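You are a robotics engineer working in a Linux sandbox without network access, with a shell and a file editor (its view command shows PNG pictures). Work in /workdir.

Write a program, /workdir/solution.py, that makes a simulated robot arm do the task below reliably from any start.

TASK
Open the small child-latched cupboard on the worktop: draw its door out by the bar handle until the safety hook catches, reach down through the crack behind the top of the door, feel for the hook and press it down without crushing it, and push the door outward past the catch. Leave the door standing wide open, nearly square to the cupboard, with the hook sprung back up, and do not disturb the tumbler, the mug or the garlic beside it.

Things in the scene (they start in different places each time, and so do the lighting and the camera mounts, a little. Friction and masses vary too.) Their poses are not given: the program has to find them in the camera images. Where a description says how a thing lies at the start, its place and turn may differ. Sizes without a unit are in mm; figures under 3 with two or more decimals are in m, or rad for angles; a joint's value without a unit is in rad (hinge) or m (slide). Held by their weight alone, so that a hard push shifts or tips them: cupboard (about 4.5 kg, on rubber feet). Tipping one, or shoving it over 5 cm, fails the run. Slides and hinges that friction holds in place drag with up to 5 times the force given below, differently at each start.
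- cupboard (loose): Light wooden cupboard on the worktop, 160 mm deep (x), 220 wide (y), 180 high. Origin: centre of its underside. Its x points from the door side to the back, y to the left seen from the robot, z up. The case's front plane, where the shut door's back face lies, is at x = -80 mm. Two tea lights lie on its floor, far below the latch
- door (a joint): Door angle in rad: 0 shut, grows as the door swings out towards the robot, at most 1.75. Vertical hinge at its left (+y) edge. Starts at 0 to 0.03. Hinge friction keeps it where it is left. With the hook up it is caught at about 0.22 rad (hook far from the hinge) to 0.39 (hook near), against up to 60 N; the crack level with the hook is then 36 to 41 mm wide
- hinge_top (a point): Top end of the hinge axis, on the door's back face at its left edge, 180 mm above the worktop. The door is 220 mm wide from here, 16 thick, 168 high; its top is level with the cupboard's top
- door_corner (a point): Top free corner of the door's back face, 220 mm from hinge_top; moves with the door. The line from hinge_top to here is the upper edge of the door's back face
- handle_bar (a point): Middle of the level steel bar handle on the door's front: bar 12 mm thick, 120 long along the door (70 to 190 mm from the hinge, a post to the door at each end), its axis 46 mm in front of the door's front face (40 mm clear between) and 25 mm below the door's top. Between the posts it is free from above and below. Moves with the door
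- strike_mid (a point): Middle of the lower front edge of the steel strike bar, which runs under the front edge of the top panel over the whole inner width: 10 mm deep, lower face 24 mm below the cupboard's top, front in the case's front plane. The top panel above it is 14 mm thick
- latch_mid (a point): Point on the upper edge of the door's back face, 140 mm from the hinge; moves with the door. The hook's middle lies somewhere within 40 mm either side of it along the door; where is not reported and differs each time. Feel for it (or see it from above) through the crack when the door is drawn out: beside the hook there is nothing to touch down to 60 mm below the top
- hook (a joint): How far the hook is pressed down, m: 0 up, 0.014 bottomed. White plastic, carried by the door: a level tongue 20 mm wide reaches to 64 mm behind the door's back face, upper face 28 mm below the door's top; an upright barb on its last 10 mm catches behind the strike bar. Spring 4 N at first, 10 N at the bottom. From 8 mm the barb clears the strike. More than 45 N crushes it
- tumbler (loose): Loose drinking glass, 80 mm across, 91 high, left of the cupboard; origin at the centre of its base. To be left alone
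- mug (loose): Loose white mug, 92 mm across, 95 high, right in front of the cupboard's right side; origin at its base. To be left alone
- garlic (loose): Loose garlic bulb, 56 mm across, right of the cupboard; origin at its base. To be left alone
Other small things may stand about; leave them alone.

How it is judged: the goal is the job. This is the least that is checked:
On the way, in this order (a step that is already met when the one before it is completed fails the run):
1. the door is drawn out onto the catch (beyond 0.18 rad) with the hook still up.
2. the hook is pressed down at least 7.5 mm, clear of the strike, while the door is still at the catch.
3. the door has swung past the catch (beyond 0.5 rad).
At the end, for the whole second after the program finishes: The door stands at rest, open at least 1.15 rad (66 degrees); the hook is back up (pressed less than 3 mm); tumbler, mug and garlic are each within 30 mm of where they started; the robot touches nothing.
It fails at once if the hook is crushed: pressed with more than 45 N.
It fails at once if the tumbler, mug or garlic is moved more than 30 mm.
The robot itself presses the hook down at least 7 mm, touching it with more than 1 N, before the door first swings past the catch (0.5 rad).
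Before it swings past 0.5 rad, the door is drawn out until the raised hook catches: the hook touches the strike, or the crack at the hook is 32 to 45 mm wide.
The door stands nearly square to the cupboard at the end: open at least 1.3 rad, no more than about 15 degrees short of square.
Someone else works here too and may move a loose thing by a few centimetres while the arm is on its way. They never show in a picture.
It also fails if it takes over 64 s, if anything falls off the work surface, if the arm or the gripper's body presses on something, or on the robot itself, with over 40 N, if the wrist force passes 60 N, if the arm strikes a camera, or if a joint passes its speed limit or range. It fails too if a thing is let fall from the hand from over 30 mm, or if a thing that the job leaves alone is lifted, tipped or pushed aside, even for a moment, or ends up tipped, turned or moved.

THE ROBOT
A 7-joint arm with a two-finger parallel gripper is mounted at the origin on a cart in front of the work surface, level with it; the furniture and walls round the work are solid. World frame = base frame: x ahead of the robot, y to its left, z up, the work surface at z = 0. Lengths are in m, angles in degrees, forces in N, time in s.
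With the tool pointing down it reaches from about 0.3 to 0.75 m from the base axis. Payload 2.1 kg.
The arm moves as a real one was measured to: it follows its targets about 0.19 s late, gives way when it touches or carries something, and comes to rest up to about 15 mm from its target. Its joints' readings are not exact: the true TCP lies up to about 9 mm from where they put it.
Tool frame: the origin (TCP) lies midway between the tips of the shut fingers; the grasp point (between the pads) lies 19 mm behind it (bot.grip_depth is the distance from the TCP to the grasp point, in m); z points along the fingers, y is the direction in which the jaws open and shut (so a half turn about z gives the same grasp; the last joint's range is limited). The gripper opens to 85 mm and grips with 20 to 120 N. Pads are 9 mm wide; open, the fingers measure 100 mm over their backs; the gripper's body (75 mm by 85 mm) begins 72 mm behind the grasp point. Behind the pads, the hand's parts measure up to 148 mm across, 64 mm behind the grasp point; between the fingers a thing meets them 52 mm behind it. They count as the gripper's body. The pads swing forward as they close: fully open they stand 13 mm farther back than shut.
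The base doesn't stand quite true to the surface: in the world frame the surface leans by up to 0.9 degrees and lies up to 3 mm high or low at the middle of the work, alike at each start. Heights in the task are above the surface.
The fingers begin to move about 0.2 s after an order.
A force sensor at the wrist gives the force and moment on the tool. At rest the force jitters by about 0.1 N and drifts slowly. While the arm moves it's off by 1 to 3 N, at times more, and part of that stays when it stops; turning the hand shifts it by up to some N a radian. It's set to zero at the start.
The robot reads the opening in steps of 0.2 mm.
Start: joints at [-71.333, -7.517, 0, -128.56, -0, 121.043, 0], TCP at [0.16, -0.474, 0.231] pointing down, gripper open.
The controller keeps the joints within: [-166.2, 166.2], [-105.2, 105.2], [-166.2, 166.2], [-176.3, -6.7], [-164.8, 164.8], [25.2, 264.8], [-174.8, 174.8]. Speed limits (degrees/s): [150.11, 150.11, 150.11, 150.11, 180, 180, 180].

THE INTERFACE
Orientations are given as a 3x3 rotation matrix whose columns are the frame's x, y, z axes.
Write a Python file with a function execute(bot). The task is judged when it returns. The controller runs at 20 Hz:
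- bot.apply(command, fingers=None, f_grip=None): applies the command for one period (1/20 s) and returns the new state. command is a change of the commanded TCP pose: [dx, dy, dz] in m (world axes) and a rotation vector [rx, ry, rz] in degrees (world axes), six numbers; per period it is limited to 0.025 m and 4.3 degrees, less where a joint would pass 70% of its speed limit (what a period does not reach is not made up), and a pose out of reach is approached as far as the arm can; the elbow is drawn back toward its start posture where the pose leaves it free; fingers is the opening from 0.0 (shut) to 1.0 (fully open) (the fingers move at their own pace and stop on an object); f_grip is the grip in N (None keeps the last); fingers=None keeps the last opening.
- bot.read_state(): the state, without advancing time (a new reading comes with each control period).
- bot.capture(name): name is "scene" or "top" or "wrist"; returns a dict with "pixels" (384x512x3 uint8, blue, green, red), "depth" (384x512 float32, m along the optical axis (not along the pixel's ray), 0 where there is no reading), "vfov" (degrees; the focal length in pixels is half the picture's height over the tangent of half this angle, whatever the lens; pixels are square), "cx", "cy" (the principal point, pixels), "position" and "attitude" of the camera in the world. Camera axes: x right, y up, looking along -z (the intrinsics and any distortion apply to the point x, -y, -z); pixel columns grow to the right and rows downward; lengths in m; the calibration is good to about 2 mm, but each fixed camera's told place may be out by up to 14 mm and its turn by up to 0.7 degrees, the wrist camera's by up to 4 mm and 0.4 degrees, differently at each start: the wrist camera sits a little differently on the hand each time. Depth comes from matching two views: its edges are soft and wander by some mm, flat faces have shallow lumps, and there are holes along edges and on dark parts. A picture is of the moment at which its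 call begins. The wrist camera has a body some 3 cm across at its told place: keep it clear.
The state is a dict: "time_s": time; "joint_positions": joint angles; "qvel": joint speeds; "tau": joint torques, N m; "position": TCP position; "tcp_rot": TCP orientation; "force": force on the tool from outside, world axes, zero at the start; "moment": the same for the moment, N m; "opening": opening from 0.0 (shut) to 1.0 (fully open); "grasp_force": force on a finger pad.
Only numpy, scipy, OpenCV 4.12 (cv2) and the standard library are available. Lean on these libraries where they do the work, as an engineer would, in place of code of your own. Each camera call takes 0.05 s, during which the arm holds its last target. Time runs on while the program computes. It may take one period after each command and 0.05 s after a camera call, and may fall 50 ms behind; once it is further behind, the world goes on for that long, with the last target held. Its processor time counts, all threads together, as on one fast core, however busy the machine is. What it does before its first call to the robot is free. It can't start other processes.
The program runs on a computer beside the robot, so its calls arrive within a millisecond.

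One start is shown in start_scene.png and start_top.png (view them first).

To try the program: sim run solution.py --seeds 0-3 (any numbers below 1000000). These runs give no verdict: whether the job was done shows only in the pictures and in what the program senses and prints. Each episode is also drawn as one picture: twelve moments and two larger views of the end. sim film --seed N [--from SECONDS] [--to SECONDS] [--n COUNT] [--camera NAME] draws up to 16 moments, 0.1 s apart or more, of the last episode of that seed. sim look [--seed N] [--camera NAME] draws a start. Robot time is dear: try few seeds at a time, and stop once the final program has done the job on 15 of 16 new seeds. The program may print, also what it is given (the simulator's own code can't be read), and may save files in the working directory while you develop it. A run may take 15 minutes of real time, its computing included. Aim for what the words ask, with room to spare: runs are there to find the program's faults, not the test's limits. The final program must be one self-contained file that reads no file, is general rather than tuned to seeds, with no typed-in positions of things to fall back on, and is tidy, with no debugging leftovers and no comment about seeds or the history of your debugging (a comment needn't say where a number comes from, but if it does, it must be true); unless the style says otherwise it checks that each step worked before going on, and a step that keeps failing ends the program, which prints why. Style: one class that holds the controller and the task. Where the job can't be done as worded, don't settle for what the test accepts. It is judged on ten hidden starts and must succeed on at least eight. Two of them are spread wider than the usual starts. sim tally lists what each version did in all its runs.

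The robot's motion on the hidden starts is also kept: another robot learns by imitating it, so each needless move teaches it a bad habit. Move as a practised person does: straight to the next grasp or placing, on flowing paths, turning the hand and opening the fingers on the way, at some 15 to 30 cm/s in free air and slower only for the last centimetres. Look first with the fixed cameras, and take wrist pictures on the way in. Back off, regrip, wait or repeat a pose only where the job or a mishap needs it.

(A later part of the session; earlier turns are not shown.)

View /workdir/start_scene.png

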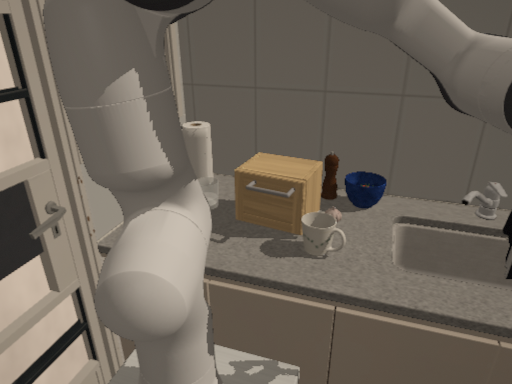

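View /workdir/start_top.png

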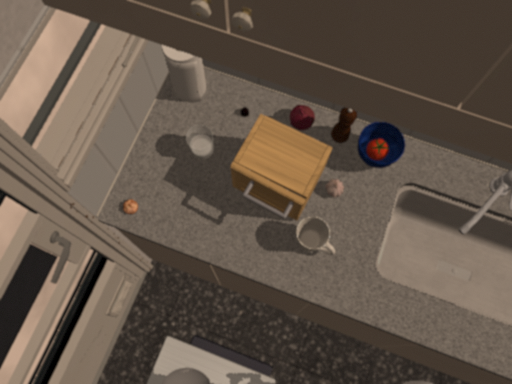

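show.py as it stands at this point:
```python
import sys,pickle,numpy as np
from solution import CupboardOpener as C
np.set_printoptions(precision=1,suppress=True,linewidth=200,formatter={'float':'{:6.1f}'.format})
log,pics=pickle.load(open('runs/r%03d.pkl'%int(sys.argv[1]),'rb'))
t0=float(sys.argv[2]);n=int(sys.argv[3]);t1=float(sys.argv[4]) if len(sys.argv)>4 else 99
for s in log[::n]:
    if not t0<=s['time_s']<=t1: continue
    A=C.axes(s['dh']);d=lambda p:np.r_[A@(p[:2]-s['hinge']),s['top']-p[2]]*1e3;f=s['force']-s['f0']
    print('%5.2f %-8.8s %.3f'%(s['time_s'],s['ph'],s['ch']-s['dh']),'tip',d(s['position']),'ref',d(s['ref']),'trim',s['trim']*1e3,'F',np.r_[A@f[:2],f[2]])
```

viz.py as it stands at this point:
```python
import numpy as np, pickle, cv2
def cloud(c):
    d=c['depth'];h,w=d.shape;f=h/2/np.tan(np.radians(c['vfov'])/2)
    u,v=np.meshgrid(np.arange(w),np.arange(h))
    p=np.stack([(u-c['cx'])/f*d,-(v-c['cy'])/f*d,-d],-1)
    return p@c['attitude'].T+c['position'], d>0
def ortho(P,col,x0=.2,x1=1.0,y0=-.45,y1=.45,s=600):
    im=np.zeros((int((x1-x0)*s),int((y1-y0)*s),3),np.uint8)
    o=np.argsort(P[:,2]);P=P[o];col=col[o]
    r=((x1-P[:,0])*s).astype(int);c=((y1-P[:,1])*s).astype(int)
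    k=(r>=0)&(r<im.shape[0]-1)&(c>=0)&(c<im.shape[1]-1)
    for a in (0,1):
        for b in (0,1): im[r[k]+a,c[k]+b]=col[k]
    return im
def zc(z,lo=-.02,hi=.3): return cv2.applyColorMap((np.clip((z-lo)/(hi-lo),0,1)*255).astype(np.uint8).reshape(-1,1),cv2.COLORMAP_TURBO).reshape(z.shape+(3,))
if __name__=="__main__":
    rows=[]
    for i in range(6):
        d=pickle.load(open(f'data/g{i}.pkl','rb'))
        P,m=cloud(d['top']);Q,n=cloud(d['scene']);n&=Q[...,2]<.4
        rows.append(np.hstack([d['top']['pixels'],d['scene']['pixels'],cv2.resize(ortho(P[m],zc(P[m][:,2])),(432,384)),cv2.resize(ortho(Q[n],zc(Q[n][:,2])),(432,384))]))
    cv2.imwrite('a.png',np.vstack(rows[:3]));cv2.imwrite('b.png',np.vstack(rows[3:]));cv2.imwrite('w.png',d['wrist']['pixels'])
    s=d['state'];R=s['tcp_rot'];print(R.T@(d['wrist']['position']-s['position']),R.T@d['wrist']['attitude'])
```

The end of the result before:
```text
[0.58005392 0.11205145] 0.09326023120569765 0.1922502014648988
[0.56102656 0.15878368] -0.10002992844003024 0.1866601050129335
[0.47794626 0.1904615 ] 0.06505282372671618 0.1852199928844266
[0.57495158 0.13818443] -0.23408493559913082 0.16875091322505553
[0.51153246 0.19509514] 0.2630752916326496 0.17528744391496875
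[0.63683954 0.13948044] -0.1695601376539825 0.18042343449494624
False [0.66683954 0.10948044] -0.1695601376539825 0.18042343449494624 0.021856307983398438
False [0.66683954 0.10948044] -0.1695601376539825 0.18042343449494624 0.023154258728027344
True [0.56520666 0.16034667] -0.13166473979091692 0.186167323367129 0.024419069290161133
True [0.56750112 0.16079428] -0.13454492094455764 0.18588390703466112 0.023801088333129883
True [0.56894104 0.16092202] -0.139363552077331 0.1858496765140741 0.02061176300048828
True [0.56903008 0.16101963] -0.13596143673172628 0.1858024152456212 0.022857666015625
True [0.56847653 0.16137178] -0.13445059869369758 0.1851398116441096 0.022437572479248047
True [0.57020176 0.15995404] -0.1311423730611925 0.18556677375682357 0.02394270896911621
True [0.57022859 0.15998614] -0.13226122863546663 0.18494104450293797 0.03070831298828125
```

```bash
cd /workdir; cat solution.py devtail.py > dev.py; sim run dev.py --seeds 0; python3 show.py 0 2 2
```

```text
seed 0: ran (15.2 s)
  peaks (forces smoothed over 0.04 s; joint_speed as a share of its limit): {'wrist_N': 16.13, 'joint_speed': 0.39}
  printed:
     0.00 find_cupboard  -> None | hinge [567.7 162. ] top 187.1 door -0.126 case -0.126 ang 0.000 tip 682 -325 -43 
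     2.30 look           -> pts | hinge [565.7 160.6] top 186.1 door -0.134 case -0.126 ang 0.008 tip 213 -91 -55 cpu 26
     2.55 look           -> pts | hinge [566.7 160.8] top 185.9 door -0.130 case -0.134 ang -0.004 tip 169 -69 -53 cpu 26
     2.95 look           -> pts | hinge [568.6 161.3] top 185.5 door -0.135 case -0.130 ang 0.005 tip 142 -46 -37 cpu 33
     3.15 hover          -> None | hinge [568.6 161.3] top 185.5 door -0.135 case -0.135 ang 0.000 tip 139 -41 -25 
     4.10 dip            -> True | hinge [568.6 161.3] top 185.5 door -0.135 case -0.135 ang 0.000 tip 135 -37 38 
     6.55 lift_out       -> None | hinge [568.6 161.3] top 185.5 door -0.335 case -0.135 ang 0.200 tip 130 -39 -5 
     6.55 draw_to_catch  -> None | hinge [568.6 161.3] top 185.5 door -0.335 case -0.135 ang 0.200 tip 130 -39 -5 
     7.25 look           -> pts | hinge [568.9 159.7] top 185.3 door -0.349 case -0.135 ang 0.213 tip 168 -1 -51 cpu 29
     7.25 find_hook      -> [172.7  26. ] | hinge [568.9 159.7] top 185.3 door -0.349 case -0.112 ang 0.237 tip 168 -1 -51 
     7.55 look           -> pts | hinge [568.1 159.5] top 185.0 door -0.342 case -0.112 ang 0.230 tip 176 8 -32 cpu 25
     7.55 find_hook      -> [172.4  26.2] | hinge [568.1 159.5] top 185.0 door -0.342 case -0.105 ang 0.237 tip 176 8 -32 
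     7.85 hover          -> None | hinge [568.1 159.5] top 185.0 door -0.342 case -0.105 ang 0.237 tip 173 13 -19 
     9.90 press_hook     -> True | hinge [568.1 159.5] top 185.0 door -0.342 case -0.105 ang 0.237 tip 172 18 43 
    13.10 swing_open     -> True | hinge [568.1 159.5] top 185.0 door -1.597 case -0.105 ang 1.492 tip 173 6 23 
    13.80 lift_out       -> None | hinge [568.1 159.5] top 185.0 door -1.597 case -0.105 ang 1.492 tip 170 15 -32 
    13.80 look           -> pts | hinge [571.9 161. ] top 185.7 door -1.595 case -0.105 ang 1.490 tip 174 16 -31 cpu 59
    13.80 find_hook      -> [171.5  26.7] | hinge [571.9 161. ] top 185.7 door -1.595 case -0.105 ang 1.490 tip 174 16 -31 
    The door stands open at 1.49 rad.
seed 0 drawn, picture: /workdir/pics/film_8_0.png
1 run
 2.00 hover    0.000 tip [ 288.3 -131.1  -51.3] ref [ 242.0  -94.1  -50.0] trim [  -4.3    3.1    2.4] F [   2.6   -5.7    0.4]
 2.10 hover    0.000 tip [ 263.8 -119.5  -52.6] ref [ 217.5  -81.3  -50.0] trim [  -3.5    2.7    2.3] F [   2.5   -6.5    1.2]
 2.20 hover    0.000 tip [ 238.6 -107.1  -53.3] ref [ 195.7  -69.8  -50.0] trim [  -2.6    2.4    2.1] F [   3.6   -7.6    0.3]
 2.30 hover    0.000 tip [ 213.4  -94.5  -53.5] ref [ 177.1  -60.1  -50.0] trim [  -1.4    1.8    1.7] F [   1.4   -6.5    1.0]
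 2.45 hover    0.000 tip [ 181.7  -75.0  -53.8] ref [ 160.6  -49.8  -50.4] trim [  -0.0    0.9    1.3] F [   1.5   -6.5   -0.4]
 2.55 hover    0.000 tip [ 169.2  -67.0  -52.5] ref [ 148.7  -44.3  -46.4] trim [   1.6   -0.4    0.9] F [   3.3   -6.8   -0.0]
 2.70 hover    0.000 tip [ 155.1  -57.7  -49.4] ref [ 141.7  -41.8  -40.3] trim [   3.4   -1.3    0.5] F [   2.5   -6.7   -0.6]
 2.80 hover    0.000 tip [ 148.6  -52.0  -45.6] ref [ 138.3  -39.9  -33.9] trim [   5.2   -1.9    0.0] F [   3.3   -5.9   -0.5]
 2.90 hover    0.000 tip [ 143.5  -47.1  -39.9] ref [ 136.6  -38.9  -28.7] trim [   6.8   -2.2   -0.4] F [   3.8   -6.1    0.5]
 3.05 hover    0.000 tip [ 139.7  -43.1  -30.2] ref [ 136.4  -39.2  -24.9] trim [   7.9   -2.3   -0.5] F [   4.0   -6.6    0.5]
 3.15 hover    0.000 tip [ 138.5  -41.0  -24.9] ref [ 135.7  -38.6  -21.4] trim [   8.4   -2.3    0.1] F [   3.6   -6.4   -0.6]
 3.25 dip      0.000 tip [ 138.1  -39.2  -21.4] ref [ 135.3  -38.3  -14.1] trim [   8.7   -2.1    1.1] F [   0.3   -0.4   -0.1]
 3.35 dip      0.000 tip [ 137.6  -37.6  -18.3] ref [ 135.2  -38.1   -6.1] trim [   8.6   -1.8    1.7] F [   0.8   -0.8    0.1]
 3.45 dip      0.000 tip [ 136.7  -35.9  -14.4] ref [ 135.1  -38.1    1.9] trim [   8.3   -1.3    1.8] F [   0.2   -0.9    0.3]
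 3.55 dip      0.000 tip [ 135.6  -34.2   -8.9] ref [ 135.0  -38.0    9.9] trim [   7.6   -1.0    1.3] F [   0.6   -0.1   -0.6]
 3.65 dip      0.000 tip [ 134.6  -33.1   -1.6] ref [ 135.0  -38.0   17.9] trim [   6.5   -0.8    0.4] F [   0.2   -0.9   -0.5]
 3.75 dip      0.000 tip [ 134.2  -33.2    7.3] ref [ 135.0  -38.0   25.9] trim [   5.3   -0.8   -0.5] F [   0.0   -0.5   -0.5]
 3.85 dip      0.000 tip [ 134.1  -34.0   16.8] ref [ 135.0  -38.0   33.9] trim [   4.1   -0.9   -1.0] F [   0.1    0.1   -0.1]
 3.95 dip      0.000 tip [ 134.3  -35.2   26.1] ref [ 135.0  -38.0   40.1] trim [   3.1   -1.0   -1.2] F [  -0.4   -0.6   -0.8]
 4.05 dip      0.000 tip [ 134.5  -36.4   34.6] ref [ 135.0  -38.0   43.1] trim [   2.4   -1.1   -1.0] F [   0.2   -0.4   -0.5]
 4.15 draw_to_ 0.000 tip [ 134.7  -37.6   40.9] ref [ 135.0  -39.6   44.1] trim [   2.0   -1.2   -0.4] F [   0.3   -0.1   -0.2]
 4.25 draw_to_ 0.000 tip [ 134.8  -38.5   44.3] ref [ 134.7  -44.7   43.3] trim [   2.0   -1.2    0.5] F [   0.2    0.1    0.3]
 4.35 draw_to_ 0.000 tip [ 134.8  -39.9   45.7] ref [ 133.8  -49.7   42.8] trim [   2.0   -1.2    1.4] F [   0.3    0.1    0.1]
 4.45 draw_to_ 0.000 tip [ 134.1  -42.0   46.7] ref [ 132.4  -54.5   42.5] trim [   2.0   -1.2    2.4] F [  -0.4    0.2   -0.2]
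 4.55 draw_to_ 0.000 tip [ 133.2  -45.2   46.6] ref [ 130.7  -59.2   42.3] trim [   2.0   -1.2    3.6] F [  -0.7    0.4   -0.1]
 4.65 draw_to_ 0.000 tip [ 132.1  -48.9   45.6] ref [ 128.8  -63.8   42.2] trim [   2.0   -1.2    4.7] F [   0.9    3.8   -3.0]
 4.75 draw_to_ 0.000 tip [ 131.1  -50.7   44.3] ref [ 126.6  -68.3   42.1] trim [   2.0   -1.2    5.5] F [   0.9    3.0   -1.6]
 4.85 draw_to_ 0.015 tip [ 130.6  -51.5   43.3] ref [ 125.8  -69.9   42.1] trim [   2.0   -1.2    6.0] F [   0.6    3.4   -2.5]
 4.95 draw_to_ 0.039 tip [ 130.2  -51.8   42.7] ref [ 126.2  -69.3   42.1] trim [   2.0   -1.2    6.2] F [  -0.3    3.2   -2.4]
 5.05 draw_to_ 0.067 tip [ 130.1  -51.6   42.2] ref [ 126.7  -68.3   42.0] trim [   2.0   -1.2    6.4] F [  -0.0    3.1   -2.5]
 5.15 draw_to_ 0.090 tip [ 130.0  -51.3   41.9] ref [ 127.0  -67.8   42.0] trim [   2.0   -1.2    6.4] F [  -0.0    2.6   -3.0]
 5.25 draw_to_ 0.109 tip [ 129.9  -51.1   41.6] ref [ 127.0  -67.9   42.0] trim [   2.0   -1.2    6.3] F [   0.3    3.5   -2.2]
 5.35 draw_to_ 0.126 tip [ 129.8  -51.1   41.4] ref [ 126.8  -68.2   42.0] trim [   2.0   -1.2    6.1] F [  -0.9    3.6   -2.0]
 5.45 draw_to_ 0.143 tip [ 129.5  -51.1   41.4] ref [ 126.7  -68.5   42.0] trim [   2.0   -1.2    5.9] F [  -0.6    3.4   -2.2]
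 5.55 draw_to_ 0.160 tip [ 129.2  -51.1   41.5] ref [ 126.5  -68.8   42.0] trim [   2.0   -1.2    5.8] F [  -0.8    3.6   -1.5]
 5.65 draw_to_ 0.178 tip [ 129.0  -51.2   41.5] ref [ 126.4  -69.0   42.0] trim [   2.0   -1.2    5.6] F [  -0.9    3.2   -1.9]
 5.75 draw_to_ 0.196 tip [ 128.8  -50.4   41.4] ref [ 126.3  -69.2   42.0] trim [   2.0   -1.2    5.4] F [   0.8    6.3   -3.6]
 5.85 draw_to_ 0.199 tip [ 129.1  -50.0   41.5] ref [ 125.1  -71.2   42.0] trim [   2.0   -1.2    5.3] F [   0.2    6.5   -3.2]
 5.95 lift_out 0.200 tip [ 128.8  -50.2   41.5] ref [ 129.0  -49.6   39.8] trim [   0.0    0.0    0.0] F [   1.0    8.0   -3.6]
 6.05 lift_out 0.200 tip [ 129.5  -49.2   41.4] ref [ 129.0  -47.5   31.3] trim [   0.0   -0.1    0.0] F [  -1.4    2.7   -1.6]
 6.15 lift_out 0.200 tip [ 131.0  -47.5   40.2] ref [ 129.0  -45.3   16.5] trim [  -0.1    0.1    0.3] F [   0.1   -0.4   -0.2]
 6.25 lift_out 0.200 tip [ 131.6  -45.6   35.7] ref [ 129.0  -44.1    1.2] trim [  -0.1    0.5    1.2] F [   0.6   -0.8   -0.7]
 6.35 lift_out 0.200 tip [ 131.2  -43.0   24.9] ref [ 129.0  -43.5  -10.2] trim [  -0.3    1.0    3.0] F [   0.4   -0.4    0.2]
 6.45 lift_out 0.200 tip [ 130.5  -40.3    9.8] ref [ 129.0  -43.3  -16.2] trim [  -0.8    1.7    5.4] F [  -0.4   -0.1   -0.2]
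 6.55 lift_out 0.200 tip [ 129.7  -39.0   -5.1] ref [ 129.0  -43.1  -19.2] trim [  -1.9    2.5    7.2] F [   1.2   -0.7    0.4]
 6.65 hover    0.200 tip [ 129.3  -39.3  -15.9] ref [ 132.0  -39.6  -24.3] trim [  -3.2    3.1    7.3] F [  -0.2    0.5    0.5]
 6.75 hover    0.200 tip [ 129.9  -40.2  -22.6] ref [ 138.8  -31.5  -33.0] trim [  -4.0    3.3    6.7] F [  -0.5   -0.4    0.5]
 6.85 hover    0.200 tip [ 133.3  -38.6  -27.9] ref [ 149.0  -19.5  -41.7] trim [  -4.0    3.2    6.3] F [  -0.8    0.1    0.7]
 6.95 hover    0.200 tip [ 139.8  -32.7  -34.9] ref [ 159.4   -7.3  -45.7] trim [  -3.7    2.9    6.1] F [  -0.9   -0.7    0.5]
 7.05 hover    0.200 tip [ 149.3  -23.6  -43.5] ref [ 168.4    3.4  -45.5] trim [  -3.1    2.4    5.8] F [  -0.2    0.2    1.2]
 7.15 hover    0.200 tip [ 160.1  -12.9  -49.9] ref [ 174.3   10.3  -41.8] trim [  -2.1    1.9    4.8] F [  -1.9    0.4    2.3]
 7.25 hover    0.200 tip [ 169.8   -2.8  -51.0] ref [ 177.2   13.7  -36.2] trim [  -0.8    1.9    2.9] F [  -0.9    0.1    0.2]
 7.40 hover    0.237 tip [ 176.9    6.1  -43.3] ref [ 174.5   16.3  -29.5] trim [   0.6    2.5    0.8] F [  -0.9    0.5    1.3]
 7.50 hover    0.237 tip [ 177.2    7.6  -35.9] ref [ 173.5   16.7  -25.0] trim [   2.4    3.2   -0.4] F [  -1.5    0.1    0.6]
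 7.65 hover    0.237 tip [ 175.3    9.7  -25.4] ref [ 172.8   16.5  -22.7] trim [   4.6    3.6   -0.8] F [  -0.9    0.0   -0.2]
 7.75 hover    0.237 tip [ 174.0   11.1  -20.7] ref [ 172.6   16.8  -20.6] trim [   6.4    3.5    0.2] F [  -1.5   -0.2    0.1]
 7.85 hover    0.237 tip [ 172.8   12.9  -18.7] ref [ 172.5   16.9  -19.2] trim [   7.9    3.2    1.5] F [  -1.6    0.5    0.2]
 7.95 press_ho 0.237 tip [ 171.8   14.7  -18.2] ref [ 172.5   16.9  -13.7] trim [   8.8    2.8    2.7] F [  -0.0    0.1    0.4]
 8.05 press_ho 0.237 tip [ 171.2   16.4  -17.8] ref [ 172.5   17.0   -7.7] trim [   9.1    2.4    3.2] F [  -0.2    0.1    0.2]
 8.15 press_ho 0.237 tip [ 170.7   17.6  -15.3] ref [ 172.4   17.0   -1.7] trim [   9.0    2.0    2.9] F [   0.5   -0.3    0.5]
 8.25 press_ho 0.237 tip [ 170.2   19.1  -11.1] ref [ 172.4   17.0    4.3] trim [   8.5    1.6    2.0] F [   0.6    0.5    0.5]
 8.35 press_ho 0.237 tip [ 169.6   20.6   -5.5] ref [ 172.4   17.0   10.3] trim [   7.6    1.2    0.9] F [   1.1   -0.1    1.1]
 8.45 press_ho 0.237 tip [ 169.3   21.6    1.3] ref [ 172.4   17.0   16.3] trim [   6.3    0.8   -0.1] F [   0.5   -0.3    0.7]
 8.55 press_ho 0.237 tip [ 169.3   21.5    8.9] ref [ 172.4   17.0   22.3] trim [   4.8    0.4   -0.9] F [   0.4    0.6   -0.1]
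 8.65 press_ho 0.237 tip [ 169.7   20.7   16.5] ref [ 172.4   17.0   25.3] trim [   3.3   -0.0   -1.1] F [   1.5    0.7   -0.8]
 8.75 press_ho 0.237 tip [ 170.5   19.4   22.9] ref [ 172.4   17.0   28.3] trim [   2.1   -0.4   -0.8] F [  -0.2    0.7    0.1]
 8.85 press_ho 0.237 tip [ 171.4   18.2   27.1] ref [ 172.4   17.0   31.3] trim [   1.3   -0.7   -0.1] F [   0.1   -0.3   -0.5]
 8.95 press_ho 0.237 tip [ 171.9   18.0   28.9] ref [ 172.4   17.0   34.3] trim [   1.0   -0.8    0.6] F [   0.0   -1.4    4.1]
 9.05 press_ho 0.237 tip [ 171.9   18.0   29.0] ref [ 172.4   17.0   37.8] trim [   0.6   -0.8    0.7] F [   0.5   -1.3    4.5]
 9.15 press_ho 0.237 tip [ 171.9   17.9   29.6] ref [ 172.4   17.0   41.3] trim [   0.3   -0.9    0.7] F [   0.1   -0.8    4.9]
 9.25 press_ho 0.237 tip [ 171.9   17.9   30.9] ref [ 172.4   17.0   44.8] trim [  -0.0   -1.0    0.7] F [  -0.0   -0.8    5.4]
 9.35 press_ho 0.237 tip [ 171.9   17.8   32.5] ref [ 172.4   17.0   48.3] trim [  -0.3   -1.0    0.7] F [  -0.2   -0.4    5.8]
 9.45 press_ho 0.237 tip [ 172.0   17.8   34.1] ref [ 172.4   17.0   51.8] trim [  -0.6   -1.1    0.7] F [  -0.2   -0.6    6.6]
 9.55 press_ho 0.237 tip [ 172.0   17.7   35.9] ref [ 172.4   17.0   55.3] trim [  -0.9   -1.1    0.7] F [  -0.2   -0.5    6.9]
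 9.65 press_ho 0.237 tip [ 172.0   17.7   38.0] ref [ 172.4   17.0   58.8] trim [  -1.1   -1.2    0.7] F [   0.2   -0.4    8.2]
 9.75 press_ho 0.237 tip [ 172.0   17.7   40.1] ref [ 172.4   17.0   62.3] trim [  -1.4   -1.2    0.7] F [   0.3   -1.1    8.8]
 9.85 press_ho 0.237 tip [ 172.1   17.7   42.2] ref [ 172.4   17.0   65.8] trim [  -1.6   -1.3    0.7] F [  -0.0   -1.2   10.1]
 9.95 swing_op 0.237 tip [ 172.0   18.4   43.0] ref [ 172.5   15.6   68.3] trim [  -1.9   -1.3    0.7] F [   0.3   -1.9   13.3]
10.05 swing_op 0.237 tip [ 171.9   19.0   43.1] ref [ 172.9    9.8   67.6] trim [  -1.9   -1.3    0.7] F [   0.8   -2.2   15.5]
10.15 swing_op 0.237 tip [ 171.9   19.1   43.2] ref [ 173.1    3.8   66.2] trim [  -1.9   -1.3    0.7] F [   0.7   -1.1   15.8]
10.25 swing_op 0.237 tip [ 171.8   18.7   43.1] ref [ 173.1   -2.2   64.7] trim [  -1.9   -1.3    0.7] F [   1.1    1.1   14.2]
10.35 swing_op 0.237 tip [ 171.8   18.1   43.1] ref [ 172.9   -8.2   63.9] trim [  -1.9   -1.3    0.7] F [   1.4    3.2   13.1]
10.45 swing_op 0.237 tip [ 172.0   15.2   43.0] ref [ 172.5  -14.2   63.4] trim [  -1.9   -1.3    0.7] F [   0.9    2.8   12.5]
10.55 swing_op 0.237 tip [ 172.2   10.3   43.0] ref [ 171.9  -20.1   63.1] trim [  -1.9   -1.3    0.7] F [   1.5    3.6   13.0]
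10.65 swing_op 0.237 tip [ 172.3    4.4   42.9] ref [ 171.1  -26.1   62.7] trim [  -1.9   -1.3    0.7] F [   1.9    3.8   13.1]
10.75 swing_op 0.264 tip [ 172.2    2.9   42.9] ref [ 170.9  -27.3   62.2] trim [  -1.9   -1.3    0.7] F [   2.2    3.3   13.1]
10.85 swing_op 0.301 tip [ 172.1    2.8   42.9] ref [ 171.0  -27.0   61.9] trim [  -1.9   -1.3    0.7] F [   2.0    3.2   11.4]
10.95 swing_op 0.338 tip [ 171.9    2.9   42.8] ref [ 171.0  -26.7   61.9] trim [  -1.9   -1.3    0.7] F [   1.1    4.3   11.9]
11.05 swing_op 0.374 tip [ 171.8    3.0   42.8] ref [ 171.1  -26.4   62.0] trim [  -1.9   -1.3    0.7] F [  -0.2    4.4   12.2]
11.15 swing_op 0.409 tip [ 171.7    3.0   42.8] ref [ 170.9  -27.8   61.2] trim [  -1.9   -1.3    0.7] F [   0.7    3.0   11.9]
11.25 swing_op 0.444 tip [ 171.5    2.7   42.8] ref [ 169.9  -35.3   57.1] trim [  -1.9   -1.3    0.7] F [   0.0    4.0   12.2]
11.35 swing_op 0.486 tip [ 171.1    1.4   42.6] ref [ 167.8  -44.8   51.1] trim [  -1.9   -1.3    0.7] F [   1.8    4.4   10.8]
11.45 swing_op 0.546 tip [ 170.4   -0.5   42.2] ref [ 166.1  -51.2   45.1] trim [  -1.9   -1.3    0.7] F [   2.9    5.0    8.0]
11.55 swing_op 0.628 tip [ 169.8   -2.1   40.4] ref [ 165.3  -53.9   39.1] trim [  -1.9   -1.3    0.7] F [   2.0    4.3    8.3]
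11.65 swing_op 0.727 tip [ 169.1   -3.0   36.6] ref [ 165.5  -53.5   33.1] trim [  -1.9   -1.3    0.7] F [   0.1    4.7    8.5]
11.75 swing_op 0.836 tip [ 168.4   -3.7   32.1] ref [ 166.5  -50.2   27.7] trim [  -1.9   -1.3    0.7] F [  -0.5    5.4    5.7]
11.85 swing_op 0.951 tip [ 167.9   -3.5   27.8] ref [ 168.0  -44.3   24.2] trim [  -1.9   -1.3    0.7] F [  -3.1    2.0    1.9]
11.95 swing_op 1.069 tip [ 167.8   -2.4   26.1] ref [ 169.8  -36.5   22.0] trim [  -1.9   -1.3    0.7] F [  -7.5    3.8   -2.0]
12.05 swing_op 1.165 tip [ 167.7   -0.9   26.1] ref [ 170.8  -30.8   20.5] trim [  -1.9   -1.3    0.7] F [  -7.3    2.0   -2.9]
12.15 swing_op 1.242 tip [ 168.0    0.6   26.3] ref [ 171.4  -26.8   19.6] trim [  -1.9   -1.3    0.7] F [  -9.7    2.8   -1.1]
12.25 swing_op 1.303 tip [ 168.7    1.7   26.0] ref [ 171.7  -24.1   19.0] trim [  -1.9   -1.3    0.7] F [  -9.4    1.2   -1.2]
12.35 swing_op 1.352 tip [ 169.4    2.4   25.7] ref [ 171.9  -21.6   18.7] trim [  -1.9   -1.3    0.7] F [ -10.0    1.5   -1.8]
12.45 swing_op 1.393 tip [ 170.3    3.0   25.1] ref [ 172.2  -18.2   18.4] trim [  -1.9   -1.3    0.7] F [  -8.1    1.5   -0.7]
12.55 swing_op 1.426 tip [ 171.3    3.8   24.4] ref [ 172.5  -14.6   18.3] trim [  -1.9   -1.3    0.7] F [  -9.4    0.9   -1.1]
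12.65 swing_op 1.449 tip [ 172.0    4.6   23.8] ref [ 172.6  -11.7   18.2] trim [  -1.9   -1.3    0.7] F [  -9.8    1.4   -1.4]
12.75 swing_op 1.463 tip [ 172.5    5.1   23.4] ref [ 172.7   -9.9   18.1] trim [  -1.9   -1.3    0.7] F [  -9.2    1.9   -1.3]
12.85 swing_op 1.473 tip [ 172.8    5.3   23.2] ref [ 172.8   -8.6   18.1] trim [  -1.9   -1.3    0.7] F [  -9.7    1.7   -1.7]
12.95 swing_op 1.481 tip [ 173.1    5.4   23.0] ref [ 172.8   -7.4   18.0] trim [  -1.9   -1.3    0.7] F [ -10.1    1.9   -1.5]
13.05 swing_op 1.488 tip [ 173.3    5.6   22.8] ref [ 172.8   -6.4   18.0] trim [  -1.9   -1.3    0.7] F [ -10.4    1.8   -1.7]
13.15 lift_out 1.492 tip [ 173.5    5.8   22.8] ref [ 173.4    6.6   21.2] trim [   0.0    0.0    0.0] F [ -10.8    1.8   -1.9]
13.25 lift_out 1.492 tip [ 173.3    6.3   22.8] ref [ 173.4    9.6   12.9] trim [   0.0   -0.1    0.0] F [  -8.9   -1.1   -0.1]
13.35 lift_out 1.492 tip [ 172.9    9.1   22.3] ref [ 173.4   13.2   -1.7] trim [  -0.0   -0.1    0.4] F [  -9.3   -0.6   -0.3]
13.45 lift_out 1.492 tip [ 172.7   12.4   18.2] ref [ 173.4   15.2  -17.6] trim [  -0.1    0.1    1.3] F [  -8.8   -1.3   -0.1]
13.55 lift_out 1.492 tip [ 171.6   14.7    7.3] ref [ 173.4   16.1  -30.5] trim [  -0.2    0.5    3.1] F [  -8.9   -1.1   -0.8]
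13.65 lift_out 1.492 tip [ 170.3   15.5   -8.7] ref [ 173.4   16.6  -37.9] trim [  -0.7    0.9    5.5] F [  -8.6   -0.4   -0.5]
13.75 lift_out 1.492 tip [ 169.8   15.3  -24.9] ref [ 173.4   16.8  -41.5] trim [  -1.6    1.1    7.4] F [  -8.9   -0.9    1.0]
13.90 lift_out 1.490 tip [ 175.2   15.8  -40.7] ref [ 177.3   18.1  -41.9] trim [  -2.7    0.9    7.7] F [  -8.5    0.0    1.1]
```

View /workdir/pics/film_8_0.png

```bash
cd /workdir; cat > wp.py <<'E'
import sys
from viz import *
rows=[]
for a in sys.argv[1:]:
    log,pics=pickle.load(open('runs/r%03d.pkl'%int(a),'rb'))
    pp=[p[1] for p in pics[1:]][-4:]
    rows.append(np.hstack([c['pixels'] for c in pp]))
    if len(sys.argv)<4:
        zs=[]
        for c in pp:
            P,m=cloud(c);z=zc(P[...,2],.12,.2);z[~m]=0;zs.append(z)
        rows.append(np.hstack(zs))
cv2.imwrite('a.png',np.vstack(rows))
E
python3 wp.py 0
```

View /workdir/a.png

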